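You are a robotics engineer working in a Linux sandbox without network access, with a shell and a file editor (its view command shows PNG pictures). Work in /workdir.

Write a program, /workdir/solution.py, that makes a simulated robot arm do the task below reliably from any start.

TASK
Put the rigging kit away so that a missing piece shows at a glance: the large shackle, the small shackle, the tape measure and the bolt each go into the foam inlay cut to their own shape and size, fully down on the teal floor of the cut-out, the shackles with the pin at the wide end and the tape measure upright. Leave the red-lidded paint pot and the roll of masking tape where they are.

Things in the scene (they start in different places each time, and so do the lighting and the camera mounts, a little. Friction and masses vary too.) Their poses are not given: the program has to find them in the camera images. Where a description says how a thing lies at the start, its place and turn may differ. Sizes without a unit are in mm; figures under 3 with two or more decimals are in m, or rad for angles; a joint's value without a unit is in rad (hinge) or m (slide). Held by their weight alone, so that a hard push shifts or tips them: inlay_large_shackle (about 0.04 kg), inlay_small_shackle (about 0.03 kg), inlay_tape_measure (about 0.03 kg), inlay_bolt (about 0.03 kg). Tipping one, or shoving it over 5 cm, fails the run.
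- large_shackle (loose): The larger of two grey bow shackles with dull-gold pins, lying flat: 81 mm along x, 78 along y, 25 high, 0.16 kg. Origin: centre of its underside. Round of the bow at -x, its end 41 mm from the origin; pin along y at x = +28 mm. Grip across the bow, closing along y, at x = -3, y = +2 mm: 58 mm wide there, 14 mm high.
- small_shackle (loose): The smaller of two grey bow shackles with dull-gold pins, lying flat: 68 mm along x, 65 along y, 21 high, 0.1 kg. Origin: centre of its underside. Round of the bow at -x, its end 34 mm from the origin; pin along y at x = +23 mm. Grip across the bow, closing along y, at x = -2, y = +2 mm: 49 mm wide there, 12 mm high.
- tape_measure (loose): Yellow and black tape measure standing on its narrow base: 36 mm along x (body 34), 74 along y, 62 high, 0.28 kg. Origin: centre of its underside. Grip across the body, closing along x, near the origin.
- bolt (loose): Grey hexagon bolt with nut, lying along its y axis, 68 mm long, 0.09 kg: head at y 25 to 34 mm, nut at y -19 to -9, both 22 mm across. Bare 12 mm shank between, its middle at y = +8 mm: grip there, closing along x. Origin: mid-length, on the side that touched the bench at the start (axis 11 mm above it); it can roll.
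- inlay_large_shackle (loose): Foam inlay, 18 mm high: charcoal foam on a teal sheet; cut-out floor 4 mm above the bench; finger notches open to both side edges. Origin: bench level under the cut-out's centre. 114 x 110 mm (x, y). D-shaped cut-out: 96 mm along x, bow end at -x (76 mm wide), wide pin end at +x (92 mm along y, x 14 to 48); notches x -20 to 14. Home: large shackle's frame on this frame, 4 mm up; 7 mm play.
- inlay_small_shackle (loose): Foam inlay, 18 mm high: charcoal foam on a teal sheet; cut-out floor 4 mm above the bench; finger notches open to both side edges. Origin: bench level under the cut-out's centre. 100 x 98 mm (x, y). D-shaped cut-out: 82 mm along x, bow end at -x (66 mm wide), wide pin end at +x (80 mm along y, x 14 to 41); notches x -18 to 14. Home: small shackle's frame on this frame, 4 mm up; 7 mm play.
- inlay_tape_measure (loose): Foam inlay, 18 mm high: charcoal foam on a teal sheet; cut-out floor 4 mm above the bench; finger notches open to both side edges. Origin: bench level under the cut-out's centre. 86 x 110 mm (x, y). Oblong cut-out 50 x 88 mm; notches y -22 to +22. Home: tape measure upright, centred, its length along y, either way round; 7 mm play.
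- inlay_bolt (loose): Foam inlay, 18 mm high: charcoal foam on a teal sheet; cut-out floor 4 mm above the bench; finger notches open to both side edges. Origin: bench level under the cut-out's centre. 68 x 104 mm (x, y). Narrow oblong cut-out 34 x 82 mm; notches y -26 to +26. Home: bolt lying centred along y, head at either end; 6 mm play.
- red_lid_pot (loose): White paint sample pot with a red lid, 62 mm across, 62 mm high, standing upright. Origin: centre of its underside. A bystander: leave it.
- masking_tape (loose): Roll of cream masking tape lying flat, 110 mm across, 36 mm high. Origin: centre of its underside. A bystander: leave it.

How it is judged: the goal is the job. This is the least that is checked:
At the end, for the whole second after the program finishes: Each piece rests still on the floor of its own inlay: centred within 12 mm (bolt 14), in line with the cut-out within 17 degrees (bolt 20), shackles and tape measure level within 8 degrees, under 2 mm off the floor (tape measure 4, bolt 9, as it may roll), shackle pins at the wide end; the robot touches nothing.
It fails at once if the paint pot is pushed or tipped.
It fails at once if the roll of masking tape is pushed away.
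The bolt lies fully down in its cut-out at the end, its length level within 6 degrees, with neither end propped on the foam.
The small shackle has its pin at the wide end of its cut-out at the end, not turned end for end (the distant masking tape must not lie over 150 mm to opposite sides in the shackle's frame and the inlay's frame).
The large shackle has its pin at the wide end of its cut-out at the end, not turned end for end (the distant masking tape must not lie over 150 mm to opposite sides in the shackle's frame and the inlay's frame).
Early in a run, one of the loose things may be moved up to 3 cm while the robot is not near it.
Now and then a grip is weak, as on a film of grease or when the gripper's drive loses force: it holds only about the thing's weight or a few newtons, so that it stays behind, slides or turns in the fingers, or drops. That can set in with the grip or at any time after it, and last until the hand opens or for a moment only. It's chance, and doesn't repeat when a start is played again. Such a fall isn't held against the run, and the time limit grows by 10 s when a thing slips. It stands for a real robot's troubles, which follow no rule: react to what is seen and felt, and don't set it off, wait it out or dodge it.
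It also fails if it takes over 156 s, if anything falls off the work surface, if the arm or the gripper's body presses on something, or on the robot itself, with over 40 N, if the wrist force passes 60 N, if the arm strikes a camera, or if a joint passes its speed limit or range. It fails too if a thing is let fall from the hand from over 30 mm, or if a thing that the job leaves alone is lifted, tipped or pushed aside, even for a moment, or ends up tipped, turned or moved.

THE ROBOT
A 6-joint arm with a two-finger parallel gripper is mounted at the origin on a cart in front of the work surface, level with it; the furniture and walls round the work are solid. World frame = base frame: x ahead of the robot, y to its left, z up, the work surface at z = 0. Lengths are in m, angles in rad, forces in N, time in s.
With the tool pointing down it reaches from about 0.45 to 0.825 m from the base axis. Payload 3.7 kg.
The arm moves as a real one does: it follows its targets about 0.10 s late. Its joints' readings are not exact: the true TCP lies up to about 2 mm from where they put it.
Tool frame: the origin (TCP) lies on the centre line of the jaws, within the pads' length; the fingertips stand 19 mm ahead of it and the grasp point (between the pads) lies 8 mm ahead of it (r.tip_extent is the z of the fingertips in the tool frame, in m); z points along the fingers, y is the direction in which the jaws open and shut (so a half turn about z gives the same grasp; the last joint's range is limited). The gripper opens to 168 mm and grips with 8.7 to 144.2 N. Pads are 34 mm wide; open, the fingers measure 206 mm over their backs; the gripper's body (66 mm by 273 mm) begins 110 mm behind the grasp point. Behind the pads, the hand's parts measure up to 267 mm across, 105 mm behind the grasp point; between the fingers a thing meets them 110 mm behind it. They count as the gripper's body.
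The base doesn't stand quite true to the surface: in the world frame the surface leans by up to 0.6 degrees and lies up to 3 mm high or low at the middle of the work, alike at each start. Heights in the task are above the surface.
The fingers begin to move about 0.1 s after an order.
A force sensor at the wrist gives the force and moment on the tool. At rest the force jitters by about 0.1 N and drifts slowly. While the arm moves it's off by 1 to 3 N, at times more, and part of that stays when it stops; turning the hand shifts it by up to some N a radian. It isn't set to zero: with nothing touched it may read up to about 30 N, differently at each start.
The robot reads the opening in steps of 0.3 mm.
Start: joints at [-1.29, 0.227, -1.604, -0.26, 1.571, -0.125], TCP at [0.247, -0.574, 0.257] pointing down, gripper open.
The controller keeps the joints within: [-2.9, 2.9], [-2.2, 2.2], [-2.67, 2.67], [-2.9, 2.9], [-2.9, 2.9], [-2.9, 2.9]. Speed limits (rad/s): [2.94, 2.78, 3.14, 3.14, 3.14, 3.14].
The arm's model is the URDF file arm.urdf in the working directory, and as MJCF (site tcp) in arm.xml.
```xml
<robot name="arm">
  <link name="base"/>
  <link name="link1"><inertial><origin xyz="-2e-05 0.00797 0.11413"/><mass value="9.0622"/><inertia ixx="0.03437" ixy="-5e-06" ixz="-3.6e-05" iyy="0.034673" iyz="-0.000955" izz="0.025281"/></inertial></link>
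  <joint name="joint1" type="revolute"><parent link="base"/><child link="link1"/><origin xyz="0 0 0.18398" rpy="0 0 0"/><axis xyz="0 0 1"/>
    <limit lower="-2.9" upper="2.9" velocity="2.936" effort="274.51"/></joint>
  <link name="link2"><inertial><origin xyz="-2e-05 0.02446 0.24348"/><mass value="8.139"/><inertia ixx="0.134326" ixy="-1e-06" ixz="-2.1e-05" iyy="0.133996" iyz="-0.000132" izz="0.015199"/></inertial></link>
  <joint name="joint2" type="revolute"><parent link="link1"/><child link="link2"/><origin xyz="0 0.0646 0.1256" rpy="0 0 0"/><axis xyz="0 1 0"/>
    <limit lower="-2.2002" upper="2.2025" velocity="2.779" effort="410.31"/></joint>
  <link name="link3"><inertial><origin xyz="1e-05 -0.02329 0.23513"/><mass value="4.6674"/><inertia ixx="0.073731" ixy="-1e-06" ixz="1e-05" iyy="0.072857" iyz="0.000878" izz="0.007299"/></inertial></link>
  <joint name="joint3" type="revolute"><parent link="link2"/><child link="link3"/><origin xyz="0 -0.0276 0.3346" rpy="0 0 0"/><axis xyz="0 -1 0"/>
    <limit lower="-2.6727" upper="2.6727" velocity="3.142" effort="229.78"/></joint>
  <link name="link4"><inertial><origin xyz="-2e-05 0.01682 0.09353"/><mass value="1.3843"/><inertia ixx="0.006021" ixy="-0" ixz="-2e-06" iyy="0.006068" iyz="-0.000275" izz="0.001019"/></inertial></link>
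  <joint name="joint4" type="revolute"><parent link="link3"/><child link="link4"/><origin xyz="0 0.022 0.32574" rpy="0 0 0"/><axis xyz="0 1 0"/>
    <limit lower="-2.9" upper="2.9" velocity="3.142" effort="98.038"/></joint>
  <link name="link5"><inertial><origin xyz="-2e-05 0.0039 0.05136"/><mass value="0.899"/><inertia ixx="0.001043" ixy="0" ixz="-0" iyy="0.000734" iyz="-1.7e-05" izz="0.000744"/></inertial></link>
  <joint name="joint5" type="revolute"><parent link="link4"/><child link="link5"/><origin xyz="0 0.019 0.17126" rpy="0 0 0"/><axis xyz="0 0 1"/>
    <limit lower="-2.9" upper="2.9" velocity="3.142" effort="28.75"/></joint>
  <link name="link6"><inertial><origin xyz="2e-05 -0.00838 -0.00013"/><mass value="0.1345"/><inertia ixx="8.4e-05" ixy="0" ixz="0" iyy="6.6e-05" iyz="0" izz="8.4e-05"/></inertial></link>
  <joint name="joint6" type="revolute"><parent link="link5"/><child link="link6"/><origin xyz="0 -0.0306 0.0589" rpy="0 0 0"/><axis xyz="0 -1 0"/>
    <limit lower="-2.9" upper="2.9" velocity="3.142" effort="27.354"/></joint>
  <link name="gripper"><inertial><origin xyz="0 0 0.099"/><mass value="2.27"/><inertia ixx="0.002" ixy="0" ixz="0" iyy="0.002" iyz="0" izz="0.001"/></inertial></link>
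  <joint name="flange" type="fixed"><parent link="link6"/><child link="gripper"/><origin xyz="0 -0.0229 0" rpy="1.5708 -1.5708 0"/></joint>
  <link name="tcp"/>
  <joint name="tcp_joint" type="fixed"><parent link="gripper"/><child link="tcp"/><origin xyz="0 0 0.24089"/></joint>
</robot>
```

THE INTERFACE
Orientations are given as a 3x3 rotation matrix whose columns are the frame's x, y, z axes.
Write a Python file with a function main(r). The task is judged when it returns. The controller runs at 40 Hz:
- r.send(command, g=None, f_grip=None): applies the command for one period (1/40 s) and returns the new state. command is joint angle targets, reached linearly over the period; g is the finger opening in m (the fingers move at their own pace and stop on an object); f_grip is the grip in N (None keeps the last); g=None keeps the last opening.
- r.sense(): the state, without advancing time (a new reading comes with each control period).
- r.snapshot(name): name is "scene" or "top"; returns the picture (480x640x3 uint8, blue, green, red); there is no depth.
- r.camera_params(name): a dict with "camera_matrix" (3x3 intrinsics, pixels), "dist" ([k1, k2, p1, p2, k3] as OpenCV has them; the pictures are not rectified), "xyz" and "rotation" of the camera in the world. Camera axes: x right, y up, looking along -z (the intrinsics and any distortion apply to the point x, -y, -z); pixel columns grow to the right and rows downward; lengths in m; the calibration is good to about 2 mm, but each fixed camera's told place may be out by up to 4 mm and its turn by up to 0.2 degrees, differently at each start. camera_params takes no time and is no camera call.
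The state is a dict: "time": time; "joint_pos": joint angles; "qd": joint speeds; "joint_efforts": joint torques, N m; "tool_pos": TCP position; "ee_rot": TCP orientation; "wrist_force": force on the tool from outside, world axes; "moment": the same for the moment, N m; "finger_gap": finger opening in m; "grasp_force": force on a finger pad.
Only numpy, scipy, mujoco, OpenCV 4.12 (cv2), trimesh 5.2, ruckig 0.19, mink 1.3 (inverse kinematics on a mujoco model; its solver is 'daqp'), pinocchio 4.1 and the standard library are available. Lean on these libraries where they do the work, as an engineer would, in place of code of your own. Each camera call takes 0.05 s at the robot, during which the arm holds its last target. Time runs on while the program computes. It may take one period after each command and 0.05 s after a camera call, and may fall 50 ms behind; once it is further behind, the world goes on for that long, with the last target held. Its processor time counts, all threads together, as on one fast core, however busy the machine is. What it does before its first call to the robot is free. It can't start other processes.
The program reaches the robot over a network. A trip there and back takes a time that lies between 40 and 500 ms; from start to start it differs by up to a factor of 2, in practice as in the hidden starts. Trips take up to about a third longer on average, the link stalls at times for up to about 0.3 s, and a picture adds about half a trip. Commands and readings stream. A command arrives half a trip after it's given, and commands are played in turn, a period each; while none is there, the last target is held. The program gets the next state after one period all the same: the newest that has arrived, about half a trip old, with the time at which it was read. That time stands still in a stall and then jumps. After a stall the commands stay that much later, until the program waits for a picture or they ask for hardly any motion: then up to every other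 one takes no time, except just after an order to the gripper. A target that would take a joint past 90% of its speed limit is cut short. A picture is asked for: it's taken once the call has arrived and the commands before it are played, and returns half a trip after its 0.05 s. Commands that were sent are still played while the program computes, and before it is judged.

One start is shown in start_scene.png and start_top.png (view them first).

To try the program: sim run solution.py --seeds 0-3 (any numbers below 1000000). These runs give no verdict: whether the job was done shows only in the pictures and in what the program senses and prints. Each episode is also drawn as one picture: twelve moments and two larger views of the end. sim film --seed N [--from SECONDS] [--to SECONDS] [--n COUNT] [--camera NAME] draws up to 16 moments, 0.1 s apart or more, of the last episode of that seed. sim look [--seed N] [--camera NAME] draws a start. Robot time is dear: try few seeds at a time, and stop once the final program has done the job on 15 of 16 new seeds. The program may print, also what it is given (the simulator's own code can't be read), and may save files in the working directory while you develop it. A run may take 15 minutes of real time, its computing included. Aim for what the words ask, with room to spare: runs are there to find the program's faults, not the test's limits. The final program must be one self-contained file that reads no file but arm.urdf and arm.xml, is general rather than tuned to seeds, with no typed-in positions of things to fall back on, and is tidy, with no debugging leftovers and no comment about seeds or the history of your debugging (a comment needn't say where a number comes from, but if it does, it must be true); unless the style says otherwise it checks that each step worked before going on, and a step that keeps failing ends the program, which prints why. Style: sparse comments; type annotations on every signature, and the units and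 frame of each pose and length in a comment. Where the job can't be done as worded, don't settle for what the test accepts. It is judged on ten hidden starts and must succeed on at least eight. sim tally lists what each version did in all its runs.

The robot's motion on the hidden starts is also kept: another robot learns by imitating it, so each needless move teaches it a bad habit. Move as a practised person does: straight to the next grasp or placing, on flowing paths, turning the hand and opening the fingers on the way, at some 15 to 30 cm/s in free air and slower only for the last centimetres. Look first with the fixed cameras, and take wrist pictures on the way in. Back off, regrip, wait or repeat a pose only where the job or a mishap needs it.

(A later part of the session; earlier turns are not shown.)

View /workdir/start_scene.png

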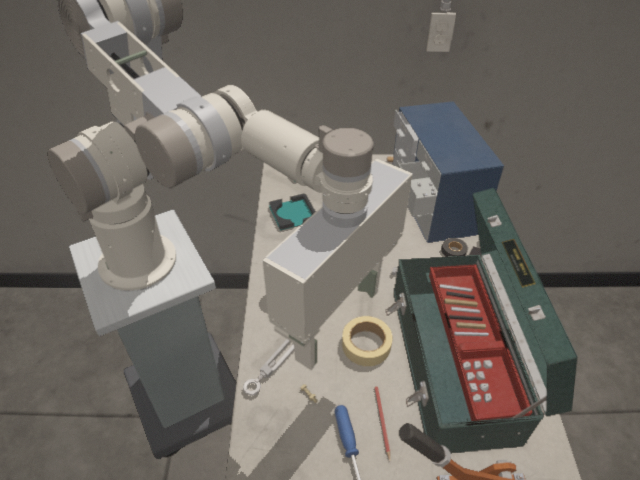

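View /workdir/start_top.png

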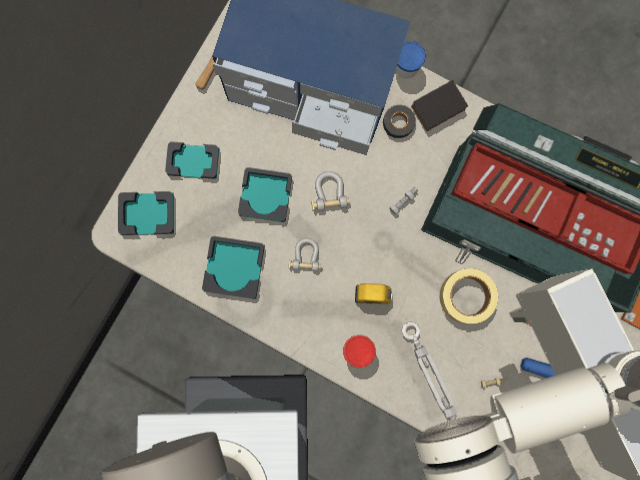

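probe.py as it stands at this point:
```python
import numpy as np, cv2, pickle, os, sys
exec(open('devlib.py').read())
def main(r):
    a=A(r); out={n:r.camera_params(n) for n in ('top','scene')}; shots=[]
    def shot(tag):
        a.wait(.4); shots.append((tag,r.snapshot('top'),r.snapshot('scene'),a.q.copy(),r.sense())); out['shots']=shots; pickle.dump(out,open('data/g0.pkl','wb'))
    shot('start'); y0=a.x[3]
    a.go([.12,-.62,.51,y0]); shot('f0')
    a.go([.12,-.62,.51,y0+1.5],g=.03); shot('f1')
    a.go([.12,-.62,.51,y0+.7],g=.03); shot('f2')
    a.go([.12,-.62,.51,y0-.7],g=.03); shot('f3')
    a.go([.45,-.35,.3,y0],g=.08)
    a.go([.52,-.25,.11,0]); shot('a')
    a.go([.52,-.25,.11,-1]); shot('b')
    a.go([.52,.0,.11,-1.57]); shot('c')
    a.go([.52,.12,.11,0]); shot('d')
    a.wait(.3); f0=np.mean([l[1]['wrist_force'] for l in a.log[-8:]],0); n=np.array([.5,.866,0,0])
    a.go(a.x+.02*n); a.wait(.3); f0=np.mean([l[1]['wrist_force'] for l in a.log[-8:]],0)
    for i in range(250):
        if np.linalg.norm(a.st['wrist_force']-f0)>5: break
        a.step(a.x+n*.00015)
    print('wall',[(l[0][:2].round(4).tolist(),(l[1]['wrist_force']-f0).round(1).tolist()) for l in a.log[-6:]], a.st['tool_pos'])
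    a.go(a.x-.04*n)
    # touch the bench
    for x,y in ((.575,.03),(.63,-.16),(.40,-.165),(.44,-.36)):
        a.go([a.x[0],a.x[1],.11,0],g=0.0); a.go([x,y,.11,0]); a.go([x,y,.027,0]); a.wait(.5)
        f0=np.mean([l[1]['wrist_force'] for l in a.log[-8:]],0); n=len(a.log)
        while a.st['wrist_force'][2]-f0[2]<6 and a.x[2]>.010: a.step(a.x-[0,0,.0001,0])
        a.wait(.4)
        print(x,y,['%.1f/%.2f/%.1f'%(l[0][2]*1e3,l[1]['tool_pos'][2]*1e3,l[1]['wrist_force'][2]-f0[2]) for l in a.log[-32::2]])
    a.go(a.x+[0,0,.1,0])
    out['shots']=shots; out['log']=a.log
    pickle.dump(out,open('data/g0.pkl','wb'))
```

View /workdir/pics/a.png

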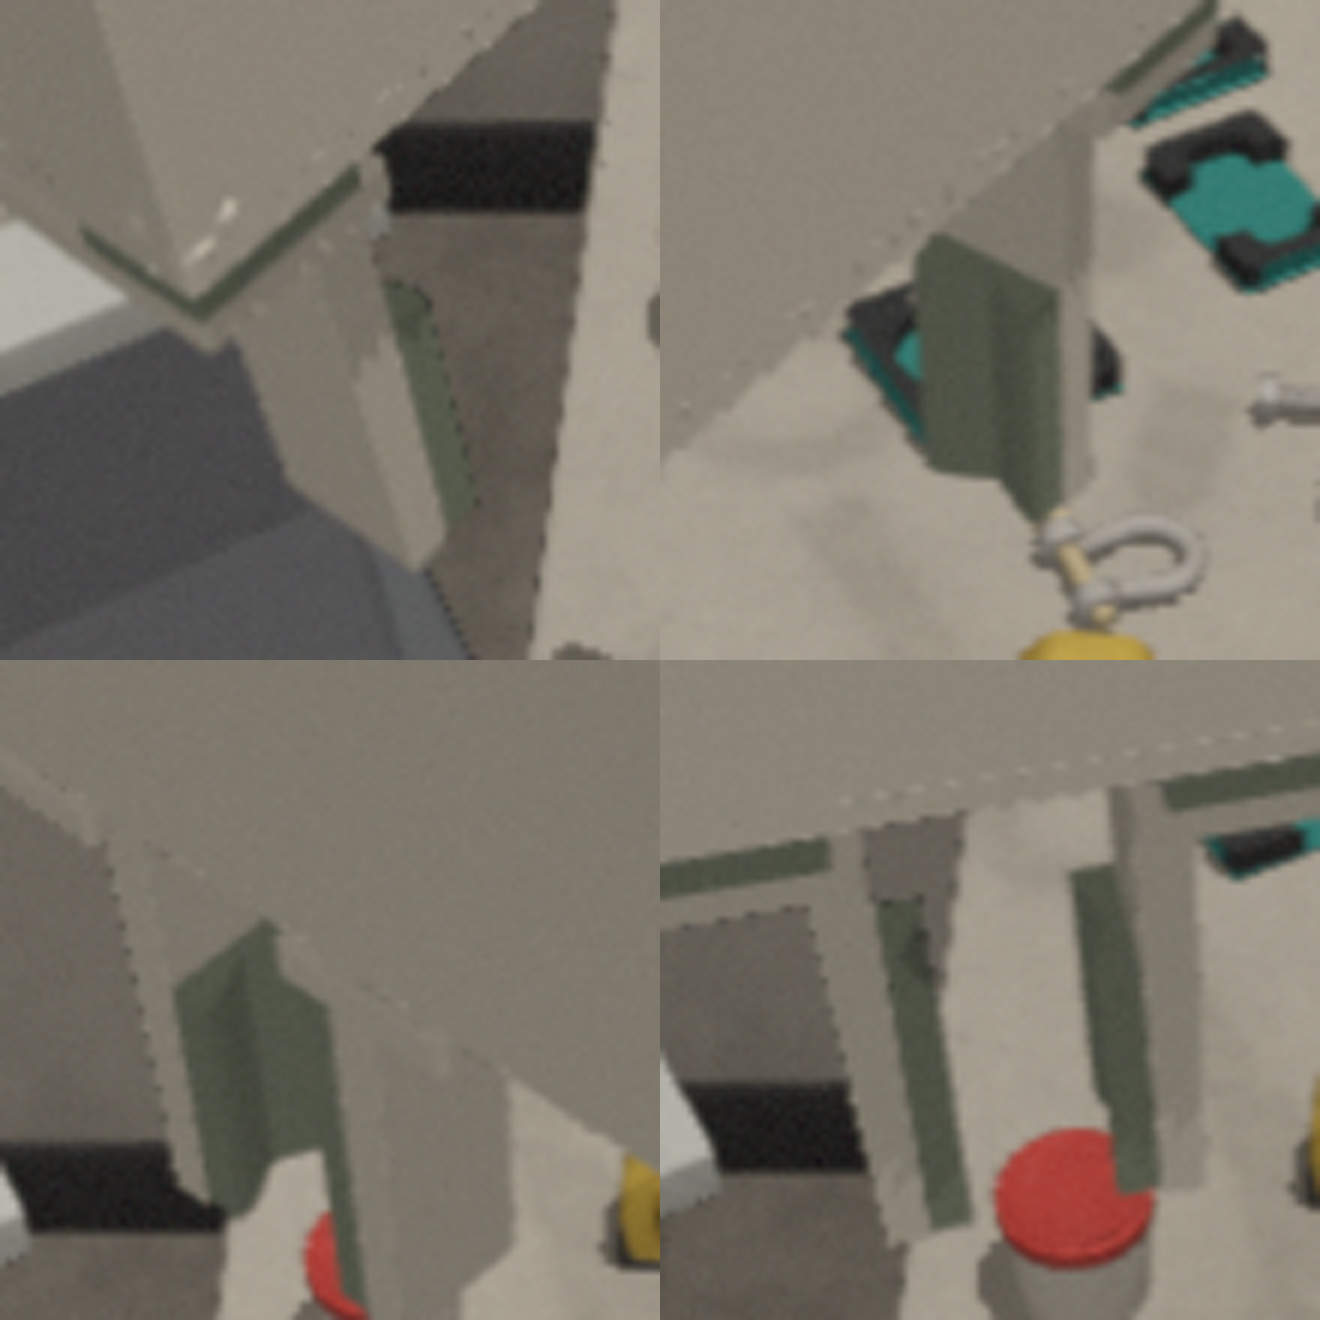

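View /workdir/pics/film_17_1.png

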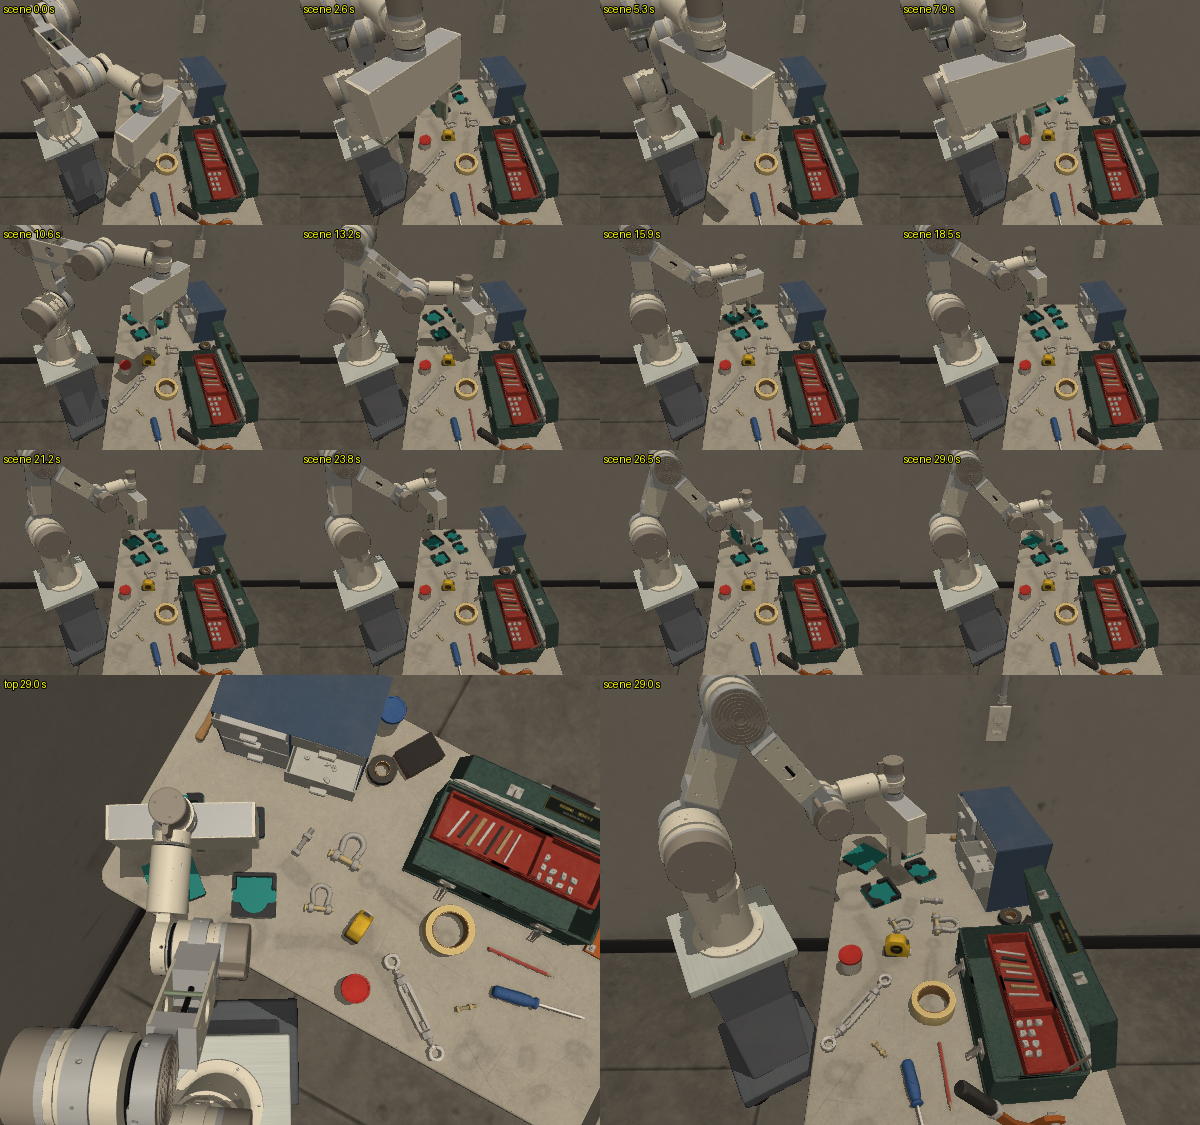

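```bash
cd /workdir; cat > v1.py <<'E'
import pickle,glob,numpy as np,cv2
def proj(c,P):
    P=(P-c['xyz'])@c['rotation']; x=P[...,0]/-P[...,2]; y=P[...,1]/P[...,2]; k=1+c['dist'][0]*(x*x+y*y); K=c['camera_matrix']
    return K[0,0]*x*k+K[0,2],K[1,1]*y*k+K[1,2]
def rect(c,im,z=0.01,s=.0015,x=(.8,.25),y=(.25,-.55)):
    X,Y=np.meshgrid(np.arange(*x,-s),np.arange(*y,-s),indexing='ij'); u,v=proj(c,np.stack([X,Y,0*X+z],-1))
    return cv2.remap(im,u.astype('f4'),v.astype('f4'),cv2.INTER_CUBIC)
D=[pickle.load(open(f,'rb')) for f in sorted(glob.glob('data/s*'))]
if __name__=='__main__':
    R=[rect(d['top_p'],d['top']) for d in D]
    cv2.imwrite('pics/a.png',np.vstack([np.hstack(R[i:i+3]) for i in range(0,12,3)]))
    C=[]
    for r in R:
        r=r.astype('f4')+1; c=np.log(r[...,0]/r[...,2]); c-=np.median(c[100:250,150:400]); C.append(np.clip(128+c*500,0,255).astype('u1'))
    cv2.imwrite('pics/b.png',np.vstack([np.hstack(C[i:i+3]) for i in range(0,12,3)]))
E
python v1.py
```

View /workdir/pics/a.png

View /workdir/pics/b.png

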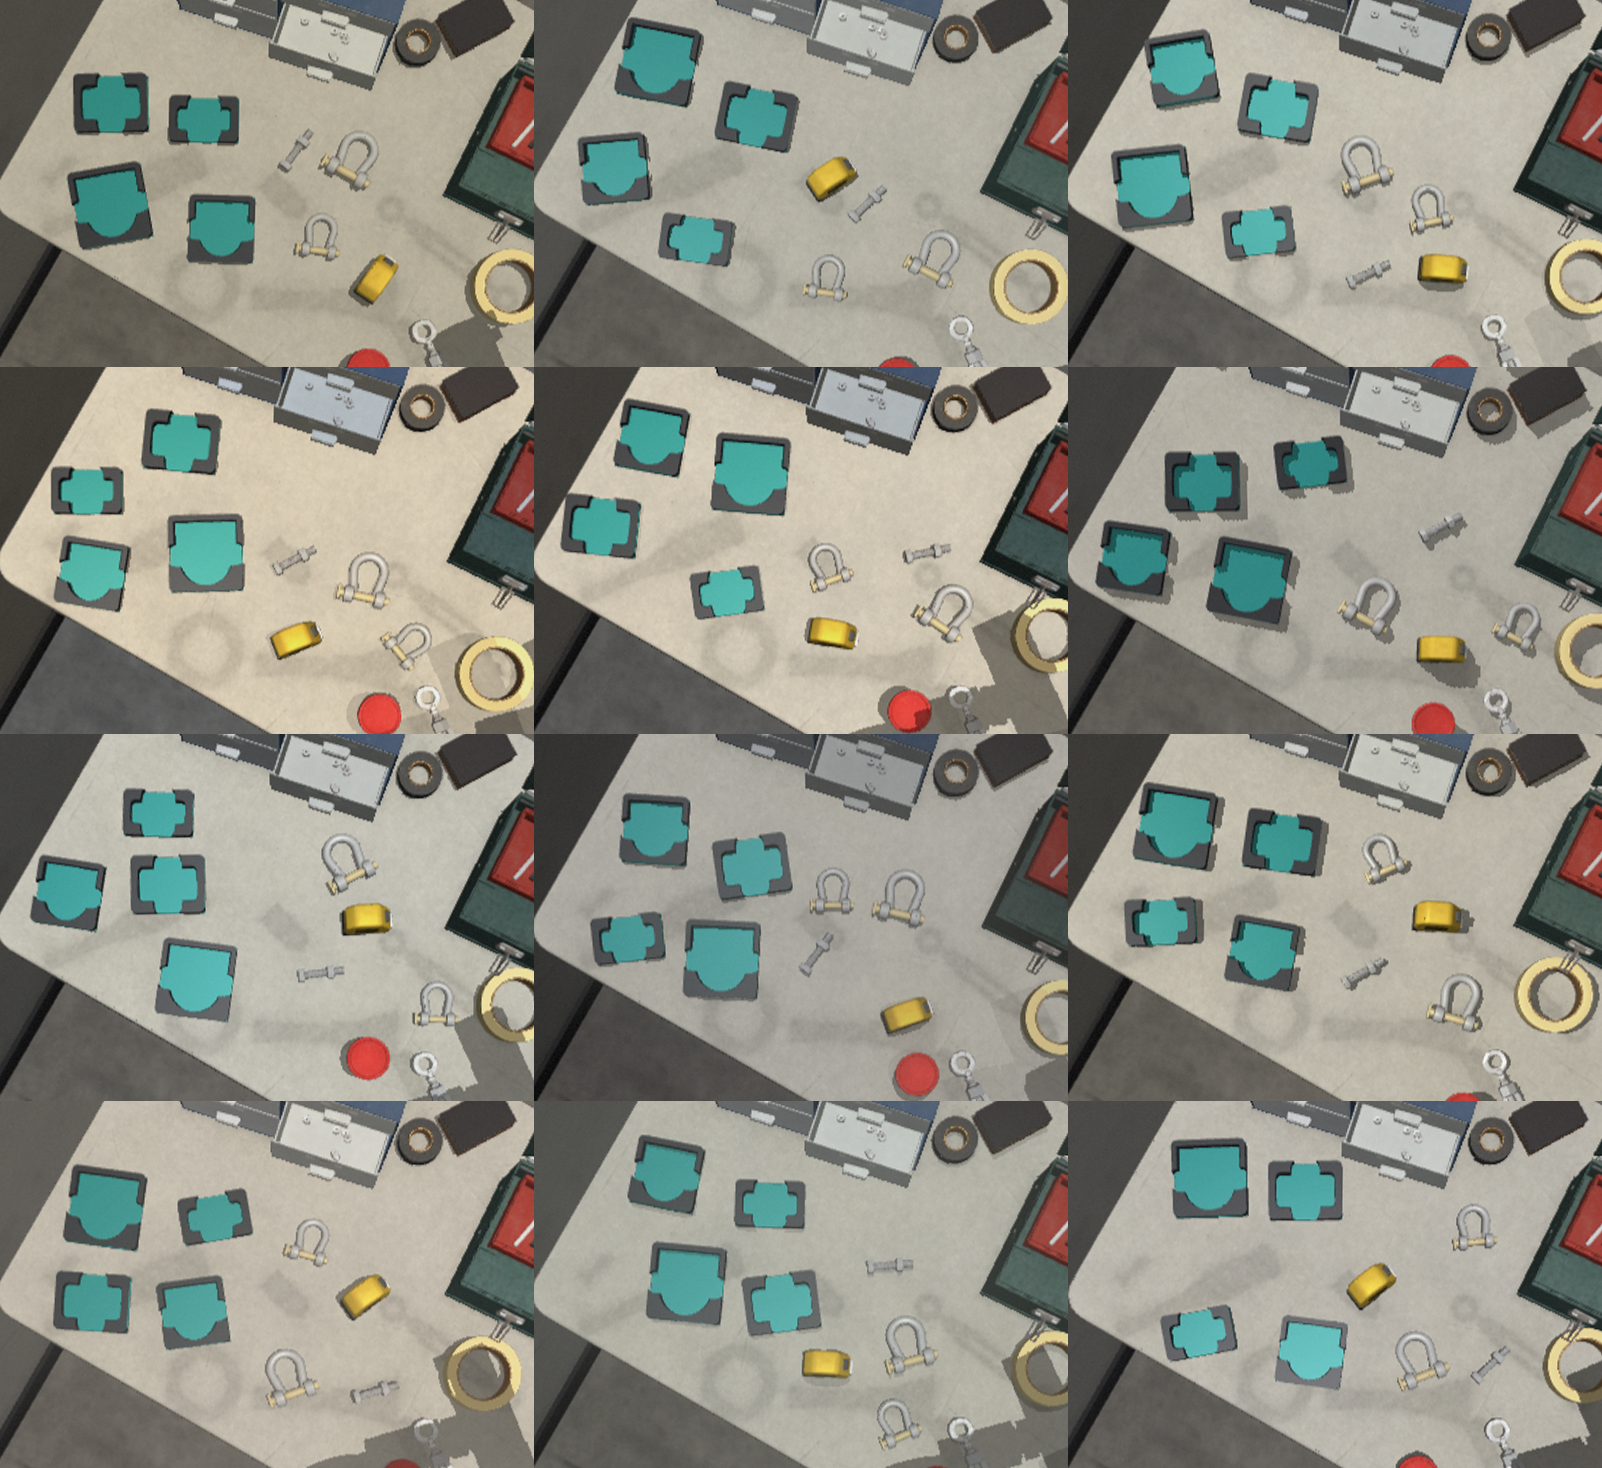

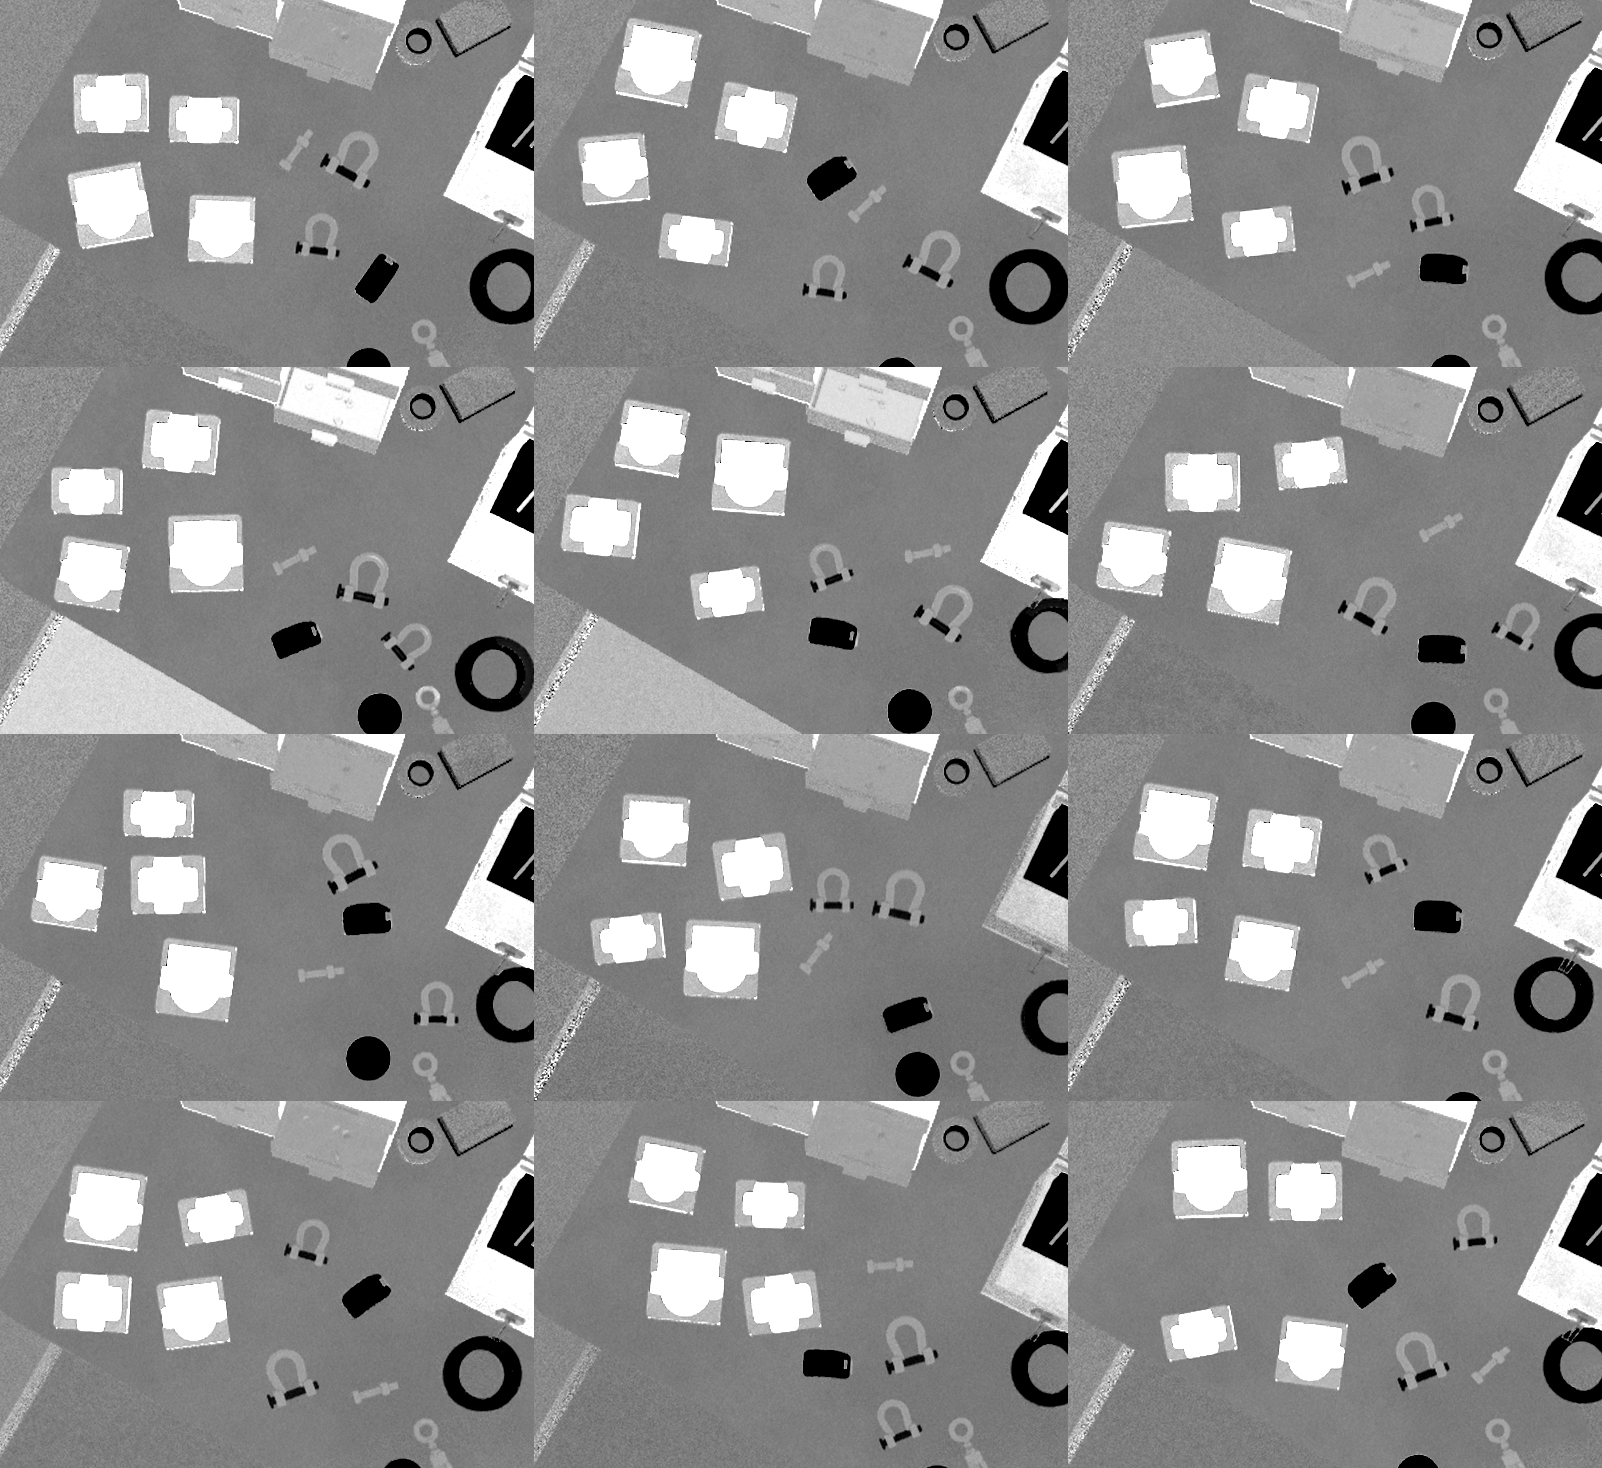

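```bash
cd /workdir; cat > v2.py <<'E'
from v1 import *
from scipy import ndimage as ni
out={k:[] for k in 'LSB'}; 
def patch(d,x,y,th,z,s=.00025,n=200):
    a,b=np.meshgrid(np.arange(-n,n)*s,-np.arange(-n,n)*s); X=x+a*np.cos(th)-b*np.sin(th); Y=y+a*np.sin(th)+b*np.cos(th)
    u,v=proj(d['top_p'],np.stack([X,Y,0*X+z],-1)); return cv2.remap(d['top'].astype('f4'),u.astype('f4'),v.astype('f4'),cv2.INTER_CUBIC)
for d in D:
    r=rect(d['top_p'],d['top'],s=.001).astype('f4')+1; c=np.log(r[...,0]/r[...,2]); c-=np.median(c[150:380,220:600])
    lab,n=ni.label(ni.binary_closing(abs(cv2.GaussianBlur(c,(0,0),1))>.035,iterations=2))
    for i in range(1,n+1):
        m=lab==i; A=m.sum()
        if not 700<A<3600: continue
        I,J=np.nonzero(m); P=np.c_[.8-I*.001,.25-J*.001]; ce=P.mean(0)
        if ce[0]<.33 or ce[0]>.68 or ce[1]<-.45: continue
        g=c[m]<-.08
        if g.mean()>.7: continue
        if g.mean()>.05:
            k='L' if A>2450 else 'S'; G=P[g]; w,V=np.linalg.eigh(np.cov(G.T)); ax=V[:,0]*np.sign(V[:,0]@(G.mean(0)-ce))
            ay=np.array([-ax[1],ax[0]])
        else:
            k='B'; w,V=np.linalg.eigh(np.cov(P.T)); ay=V[:,1]*np.sign(V[1,1]); ax=np.array([ay[1],-ay[0]])
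        o=ax*((P@ax).max()+(P@ax).min())/2+ay*((P@ay).max()+(P@ay).min())/2
        p=patch(d,*o,np.arctan2(ax[1],ax[0]),.011); out[k].append(p/np.median(p,axis=(0,1))*160)
        print(k,A,o.round(3),np.degrees(np.arctan2(ax[1],ax[0])).round())
rows=[]
for k in 'LSB':
    m=np.mean(out[k],0); c=np.clip(128+np.log(m[...,0]/m[...,2])*900,0,255)
    im=np.vstack([m,np.dstack([c]*3)]).clip(0,255).astype('u1').copy()
    for i in range(0,800,40):
        for j in range(0,400,40): cv2.circle(im,(j,i),1,(0,0,255),-1)
    rows.append(im)
cv2.imwrite('pics/a.png',cv2.resize(np.hstack(rows),None,fx=1.25,fy=1.25))
d=pickle.load(open('data/g0.pkl','rb')); s=d['shots'][8]
cv2.imwrite('pics/b.png',np.hstack([cv2.resize(s[1][0:180,190:430],None,fx=4,fy=4,interpolation=2),cv2.resize(s[2][90:270,360:520],None,fx=4,fy=4,interpolation=2)]))
E
python v2.py | sort | head -50
```

View /workdir/pics/a.png

View /workdir/pics/b.png

```text
B 1552 [0.66  0.205] 32.0
B 2096 [0.622 0.221] 84.0
B 3505 [0.35 0.21] 61.0
B 817 [ 0.365 -0.313] 16.0
B 853 [ 0.554 -0.283] 4.0
B 856 [ 0.473 -0.174] 54.0
B 869 [ 0.442 -0.231] 7.0
B 877 [ 0.577 -0.195] 54.0
B 878 [ 0.406 -0.384] 44.0
B 884 [ 0.503 -0.257] -8.0
B 888 [ 0.391 -0.201] 25.0
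B 889 [ 0.459 -0.305] 9.0
B 904 [ 0.443 -0.193] 30.0
B 918 [ 0.523 -0.34 ] 12.0
B 922 [ 0.512 -0.192] 28.0
B 937 [ 0.561 -0.309] 28.0
B 941 [ 0.496 -0.251] 43.0
L 3059 [ 0.557 -0.302] 167.0
L 3137 [ 0.438 -0.309] -164.0
L 3146 [ 0.388 -0.18 ] -160.0
L 3191 [ 0.614 -0.246] 151.0
L 3195 [ 0.436 -0.371] 146.0
L 3205 [ 0.415 -0.273] -158.0
L 3205 [ 0.483 -0.3  ] 167.0
L 3209 [ 0.417 -0.354] 153.0
L 3211 [ 0.611 -0.267] -152.0
L 3226 [ 0.447 -0.205] 152.0
L 3229 [ 0.557 -0.191] -161.0
L 3232 [ 0.583 -0.284] -139.0
L 3248 [ 0.4   -0.335] 163.0
L 3250 [ 0.566 -0.281] 151.0
S 2131 [ 0.566 -0.196] 180.0
S 2164 [ 0.387 -0.365] 129.0
S 2173 [ 0.591 -0.215] 164.0
S 2182 [ 0.444 -0.194] 151.0
S 2193 [ 0.396 -0.404] 178.0
S 2210 [ 0.437 -0.315] 170.0
S 2214 [ 0.49  -0.291] -168.0
S 2215 [ 0.415 -0.428] 151.0
S 2235 [ 0.503 -0.189] -159.0
S 2245 [ 0.617 -0.219] -158.0
S 2265 [ 0.447 -0.229] 172.0
S 2271 [ 0.385 -0.189] 171.0
S 2296 [ 0.611 -0.358] -175.0
```

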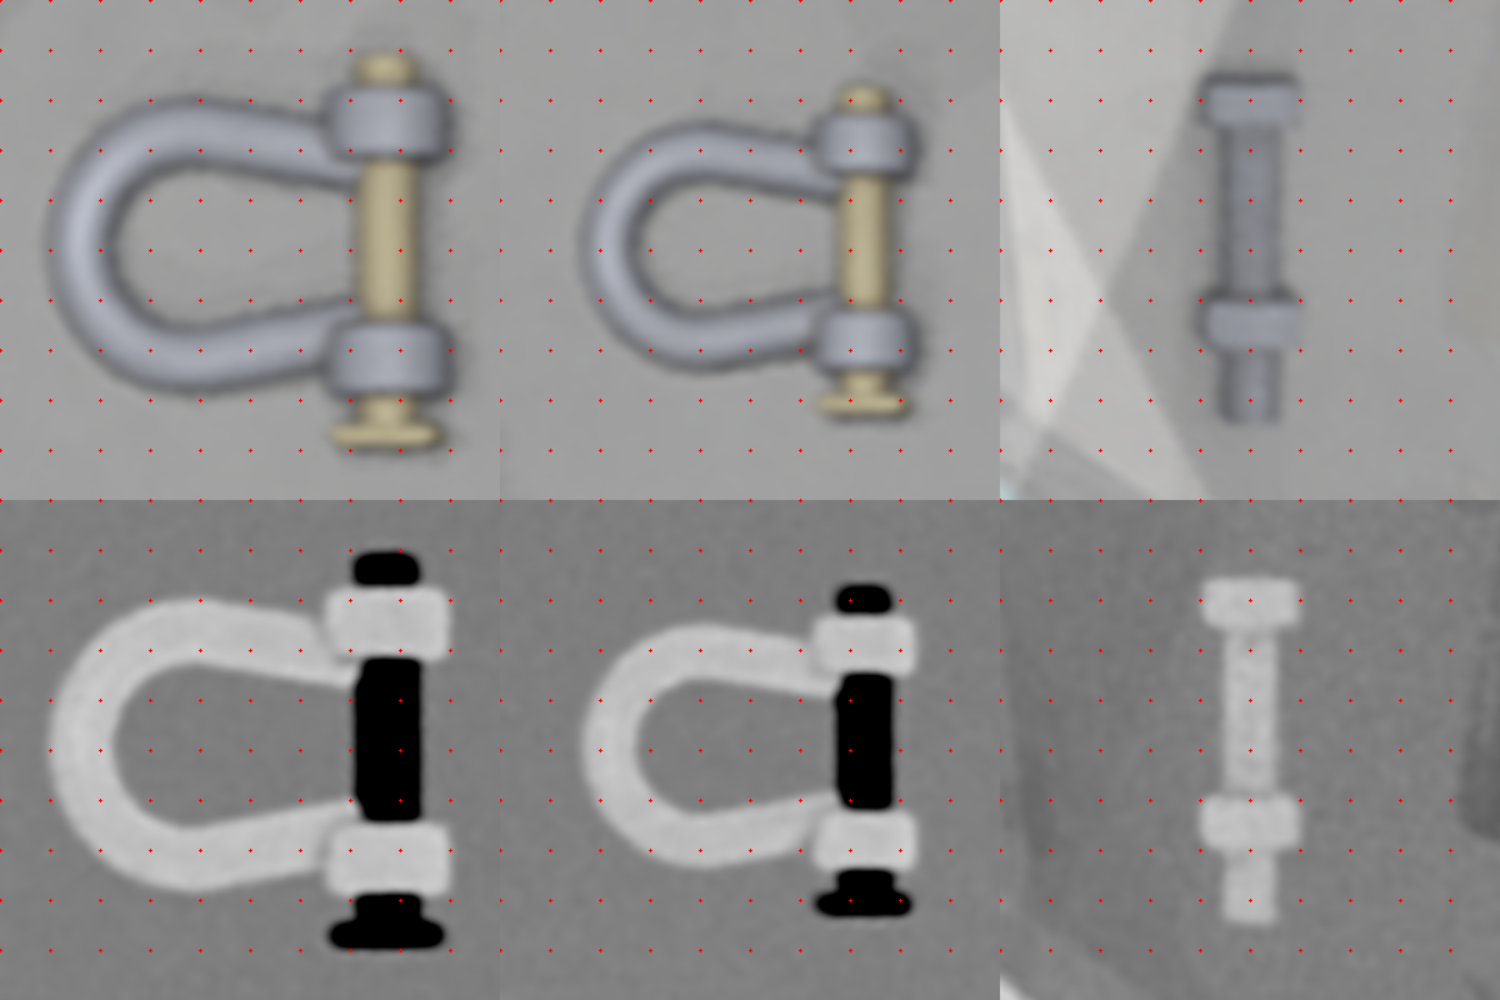

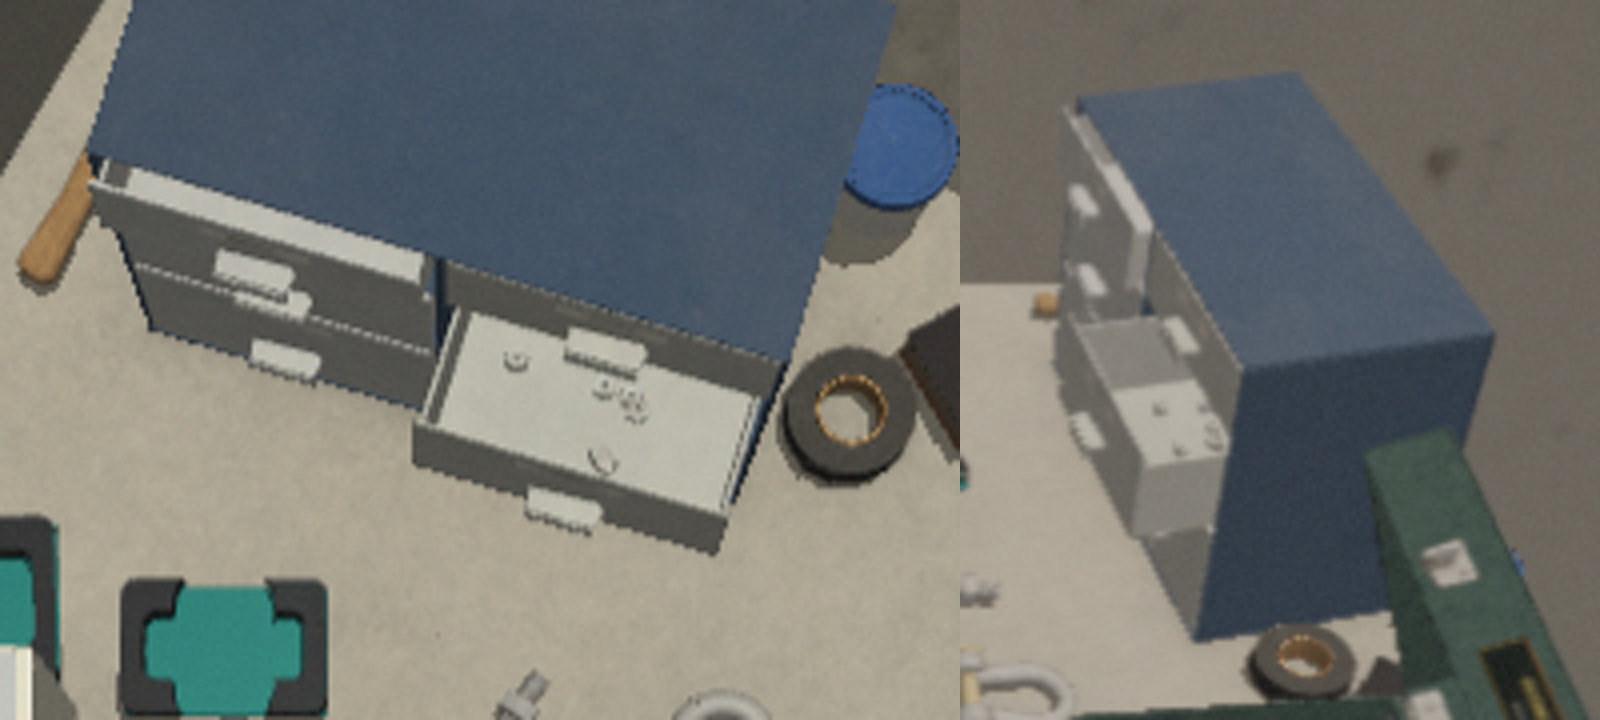

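```bash
cd /workdir; cat > v3.py <<'E'
from v1 import *
d=pickle.load(open('data/g0.pkl','rb')); s=d['shots'][8]
def ray(c,u):
    p=cv2.undistortPoints(np.array([[u]],float),c['camera_matrix'],c['dist'])[0,0]; v=c['rotation']@[p[0],-p[1],-1]; return v/np.linalg.norm(v)
def tri(a,b):
    A=np.c_[ray(d['top'],a),-ray(d['scene'],b)]; t=np.linalg.lstsq(A,d['scene']['xyz']-d['top']['xyz'],rcond=None)[0]
    p=d['top']['xyz']+t[0]*A[:,0]; q=d['scene']['xyz']-t[1]*A[:,1]; return p.round(3),round(np.linalg.norm(p-q),3)
T=lambda X,Y:(190+X/4-.4,Y/4-.4); S=lambda X,Y:(360+(X-960)/4-.4,90+Y/4-.4)
for n,a,b in (('cabTL',(90,152),(1078,98)),('cabTR',(788,362),(1242,370)),('drawR',(727,515),(1145,462)),('drawL',(414,422),(1068,320)),('drawRb',(717,553),(1137,535)),('upL',(90,182),(1063,108)),('uphandle',(252,278),(1078,205)),('drhandle',(562,518),(1080,432))): print(n,tri(T(*a),S(*b)))
# skirting line
def plane(c,a,b): n=np.cross(ray(c,a),ray(c,b)); return n,n@c['xyz']
cv2.imwrite('pics/a.png',np.hstack([cv2.resize(s[1][60:300,400:640],None,fx=3,fy=3,interpolation=2),cv2.resize(s[2][190:430,360:600],None,fx=3,fy=3,interpolation=2)]))
ims=[]
for e in D[:12]:
    r=e['scene'];  t=e['top']
    h=cv2.cvtColor(t,cv2.COLOR_BGR2HSV); m=(abs(h[...,0].astype(int)-23)<6)&(h[...,1]>170); I,J=np.nonzero(m[150:330,280:440]); i,j=int(np.median(I))+150,int(np.median(J))+280
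    ims.append(cv2.resize(t[i-28:i+28,j-28:j+28],None,fx=5,fy=5,interpolation=2))
ims[-1]=cv2.resize(s[2][268:308,297:337],None,fx=7,fy=7,interpolation=2)
cv2.imwrite('pics/b.png',np.vstack([np.hstack(ims[i:i+4]) for i in (0,4,8)]))
ims=[cv2.resize(e['top'][240:400,490:640],None,fx=2,fy=2,interpolation=2) for e in D]
cv2.imwrite('pics/c.png',np.vstack([np.hstack(ims[i:i+5]) for i in (0,5,9)]))
E
python v3.py
```

View /workdir/pics/a.png

View /workdir/pics/b.png

View /workdir/pics/c.png

```text
cabTL (array([ 0.788, -0.021,  0.237]), np.float64(0.005))
cabTR (array([ 0.693, -0.316,  0.233]), np.float64(0.005))
drawR (array([ 0.644, -0.295,  0.167]), np.float64(0.006))
drawL (array([ 0.689, -0.156,  0.169]), np.float64(0.005))
drawRb (array([ 0.642, -0.297,  0.108]), np.float64(0.009))
upL (array([ 0.777, -0.02 ,  0.233]), np.float64(0.004))
uphandle (array([ 0.745, -0.086,  0.201]), np.float64(0.004))
drhandle (array([ 0.653, -0.223,  0.136]), np.float64(0.006))
numpy/_core/fromnumeric.py:3860: RuntimeWarning: Mean of empty slice.
  return _methods._mean(a, axis=axis, dtype=dtype,
numpy/_core/_methods.py:144: RuntimeWarning: invalid value encountered in scalar divide
  ret = ret.dtype.type(ret / rcount)
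Traceback (most recent call last):
  File "/workdir/v3.py", line 16, in <module>
    h=cv2.cvtColor(t,cv2.COLOR_BGR2HSV); m=(abs(h[...,0].astype(int)-23)<6)&(h[...,1]>170); I,J=np.nonzero(m[150:330,280:440]); i,j=int(np.median(I))+150,int(np.median(J))+280
                                                                                                                                    ~~~^^^^^^^^^^^^^^
ValueError: cannot convert float NaN to integer
```

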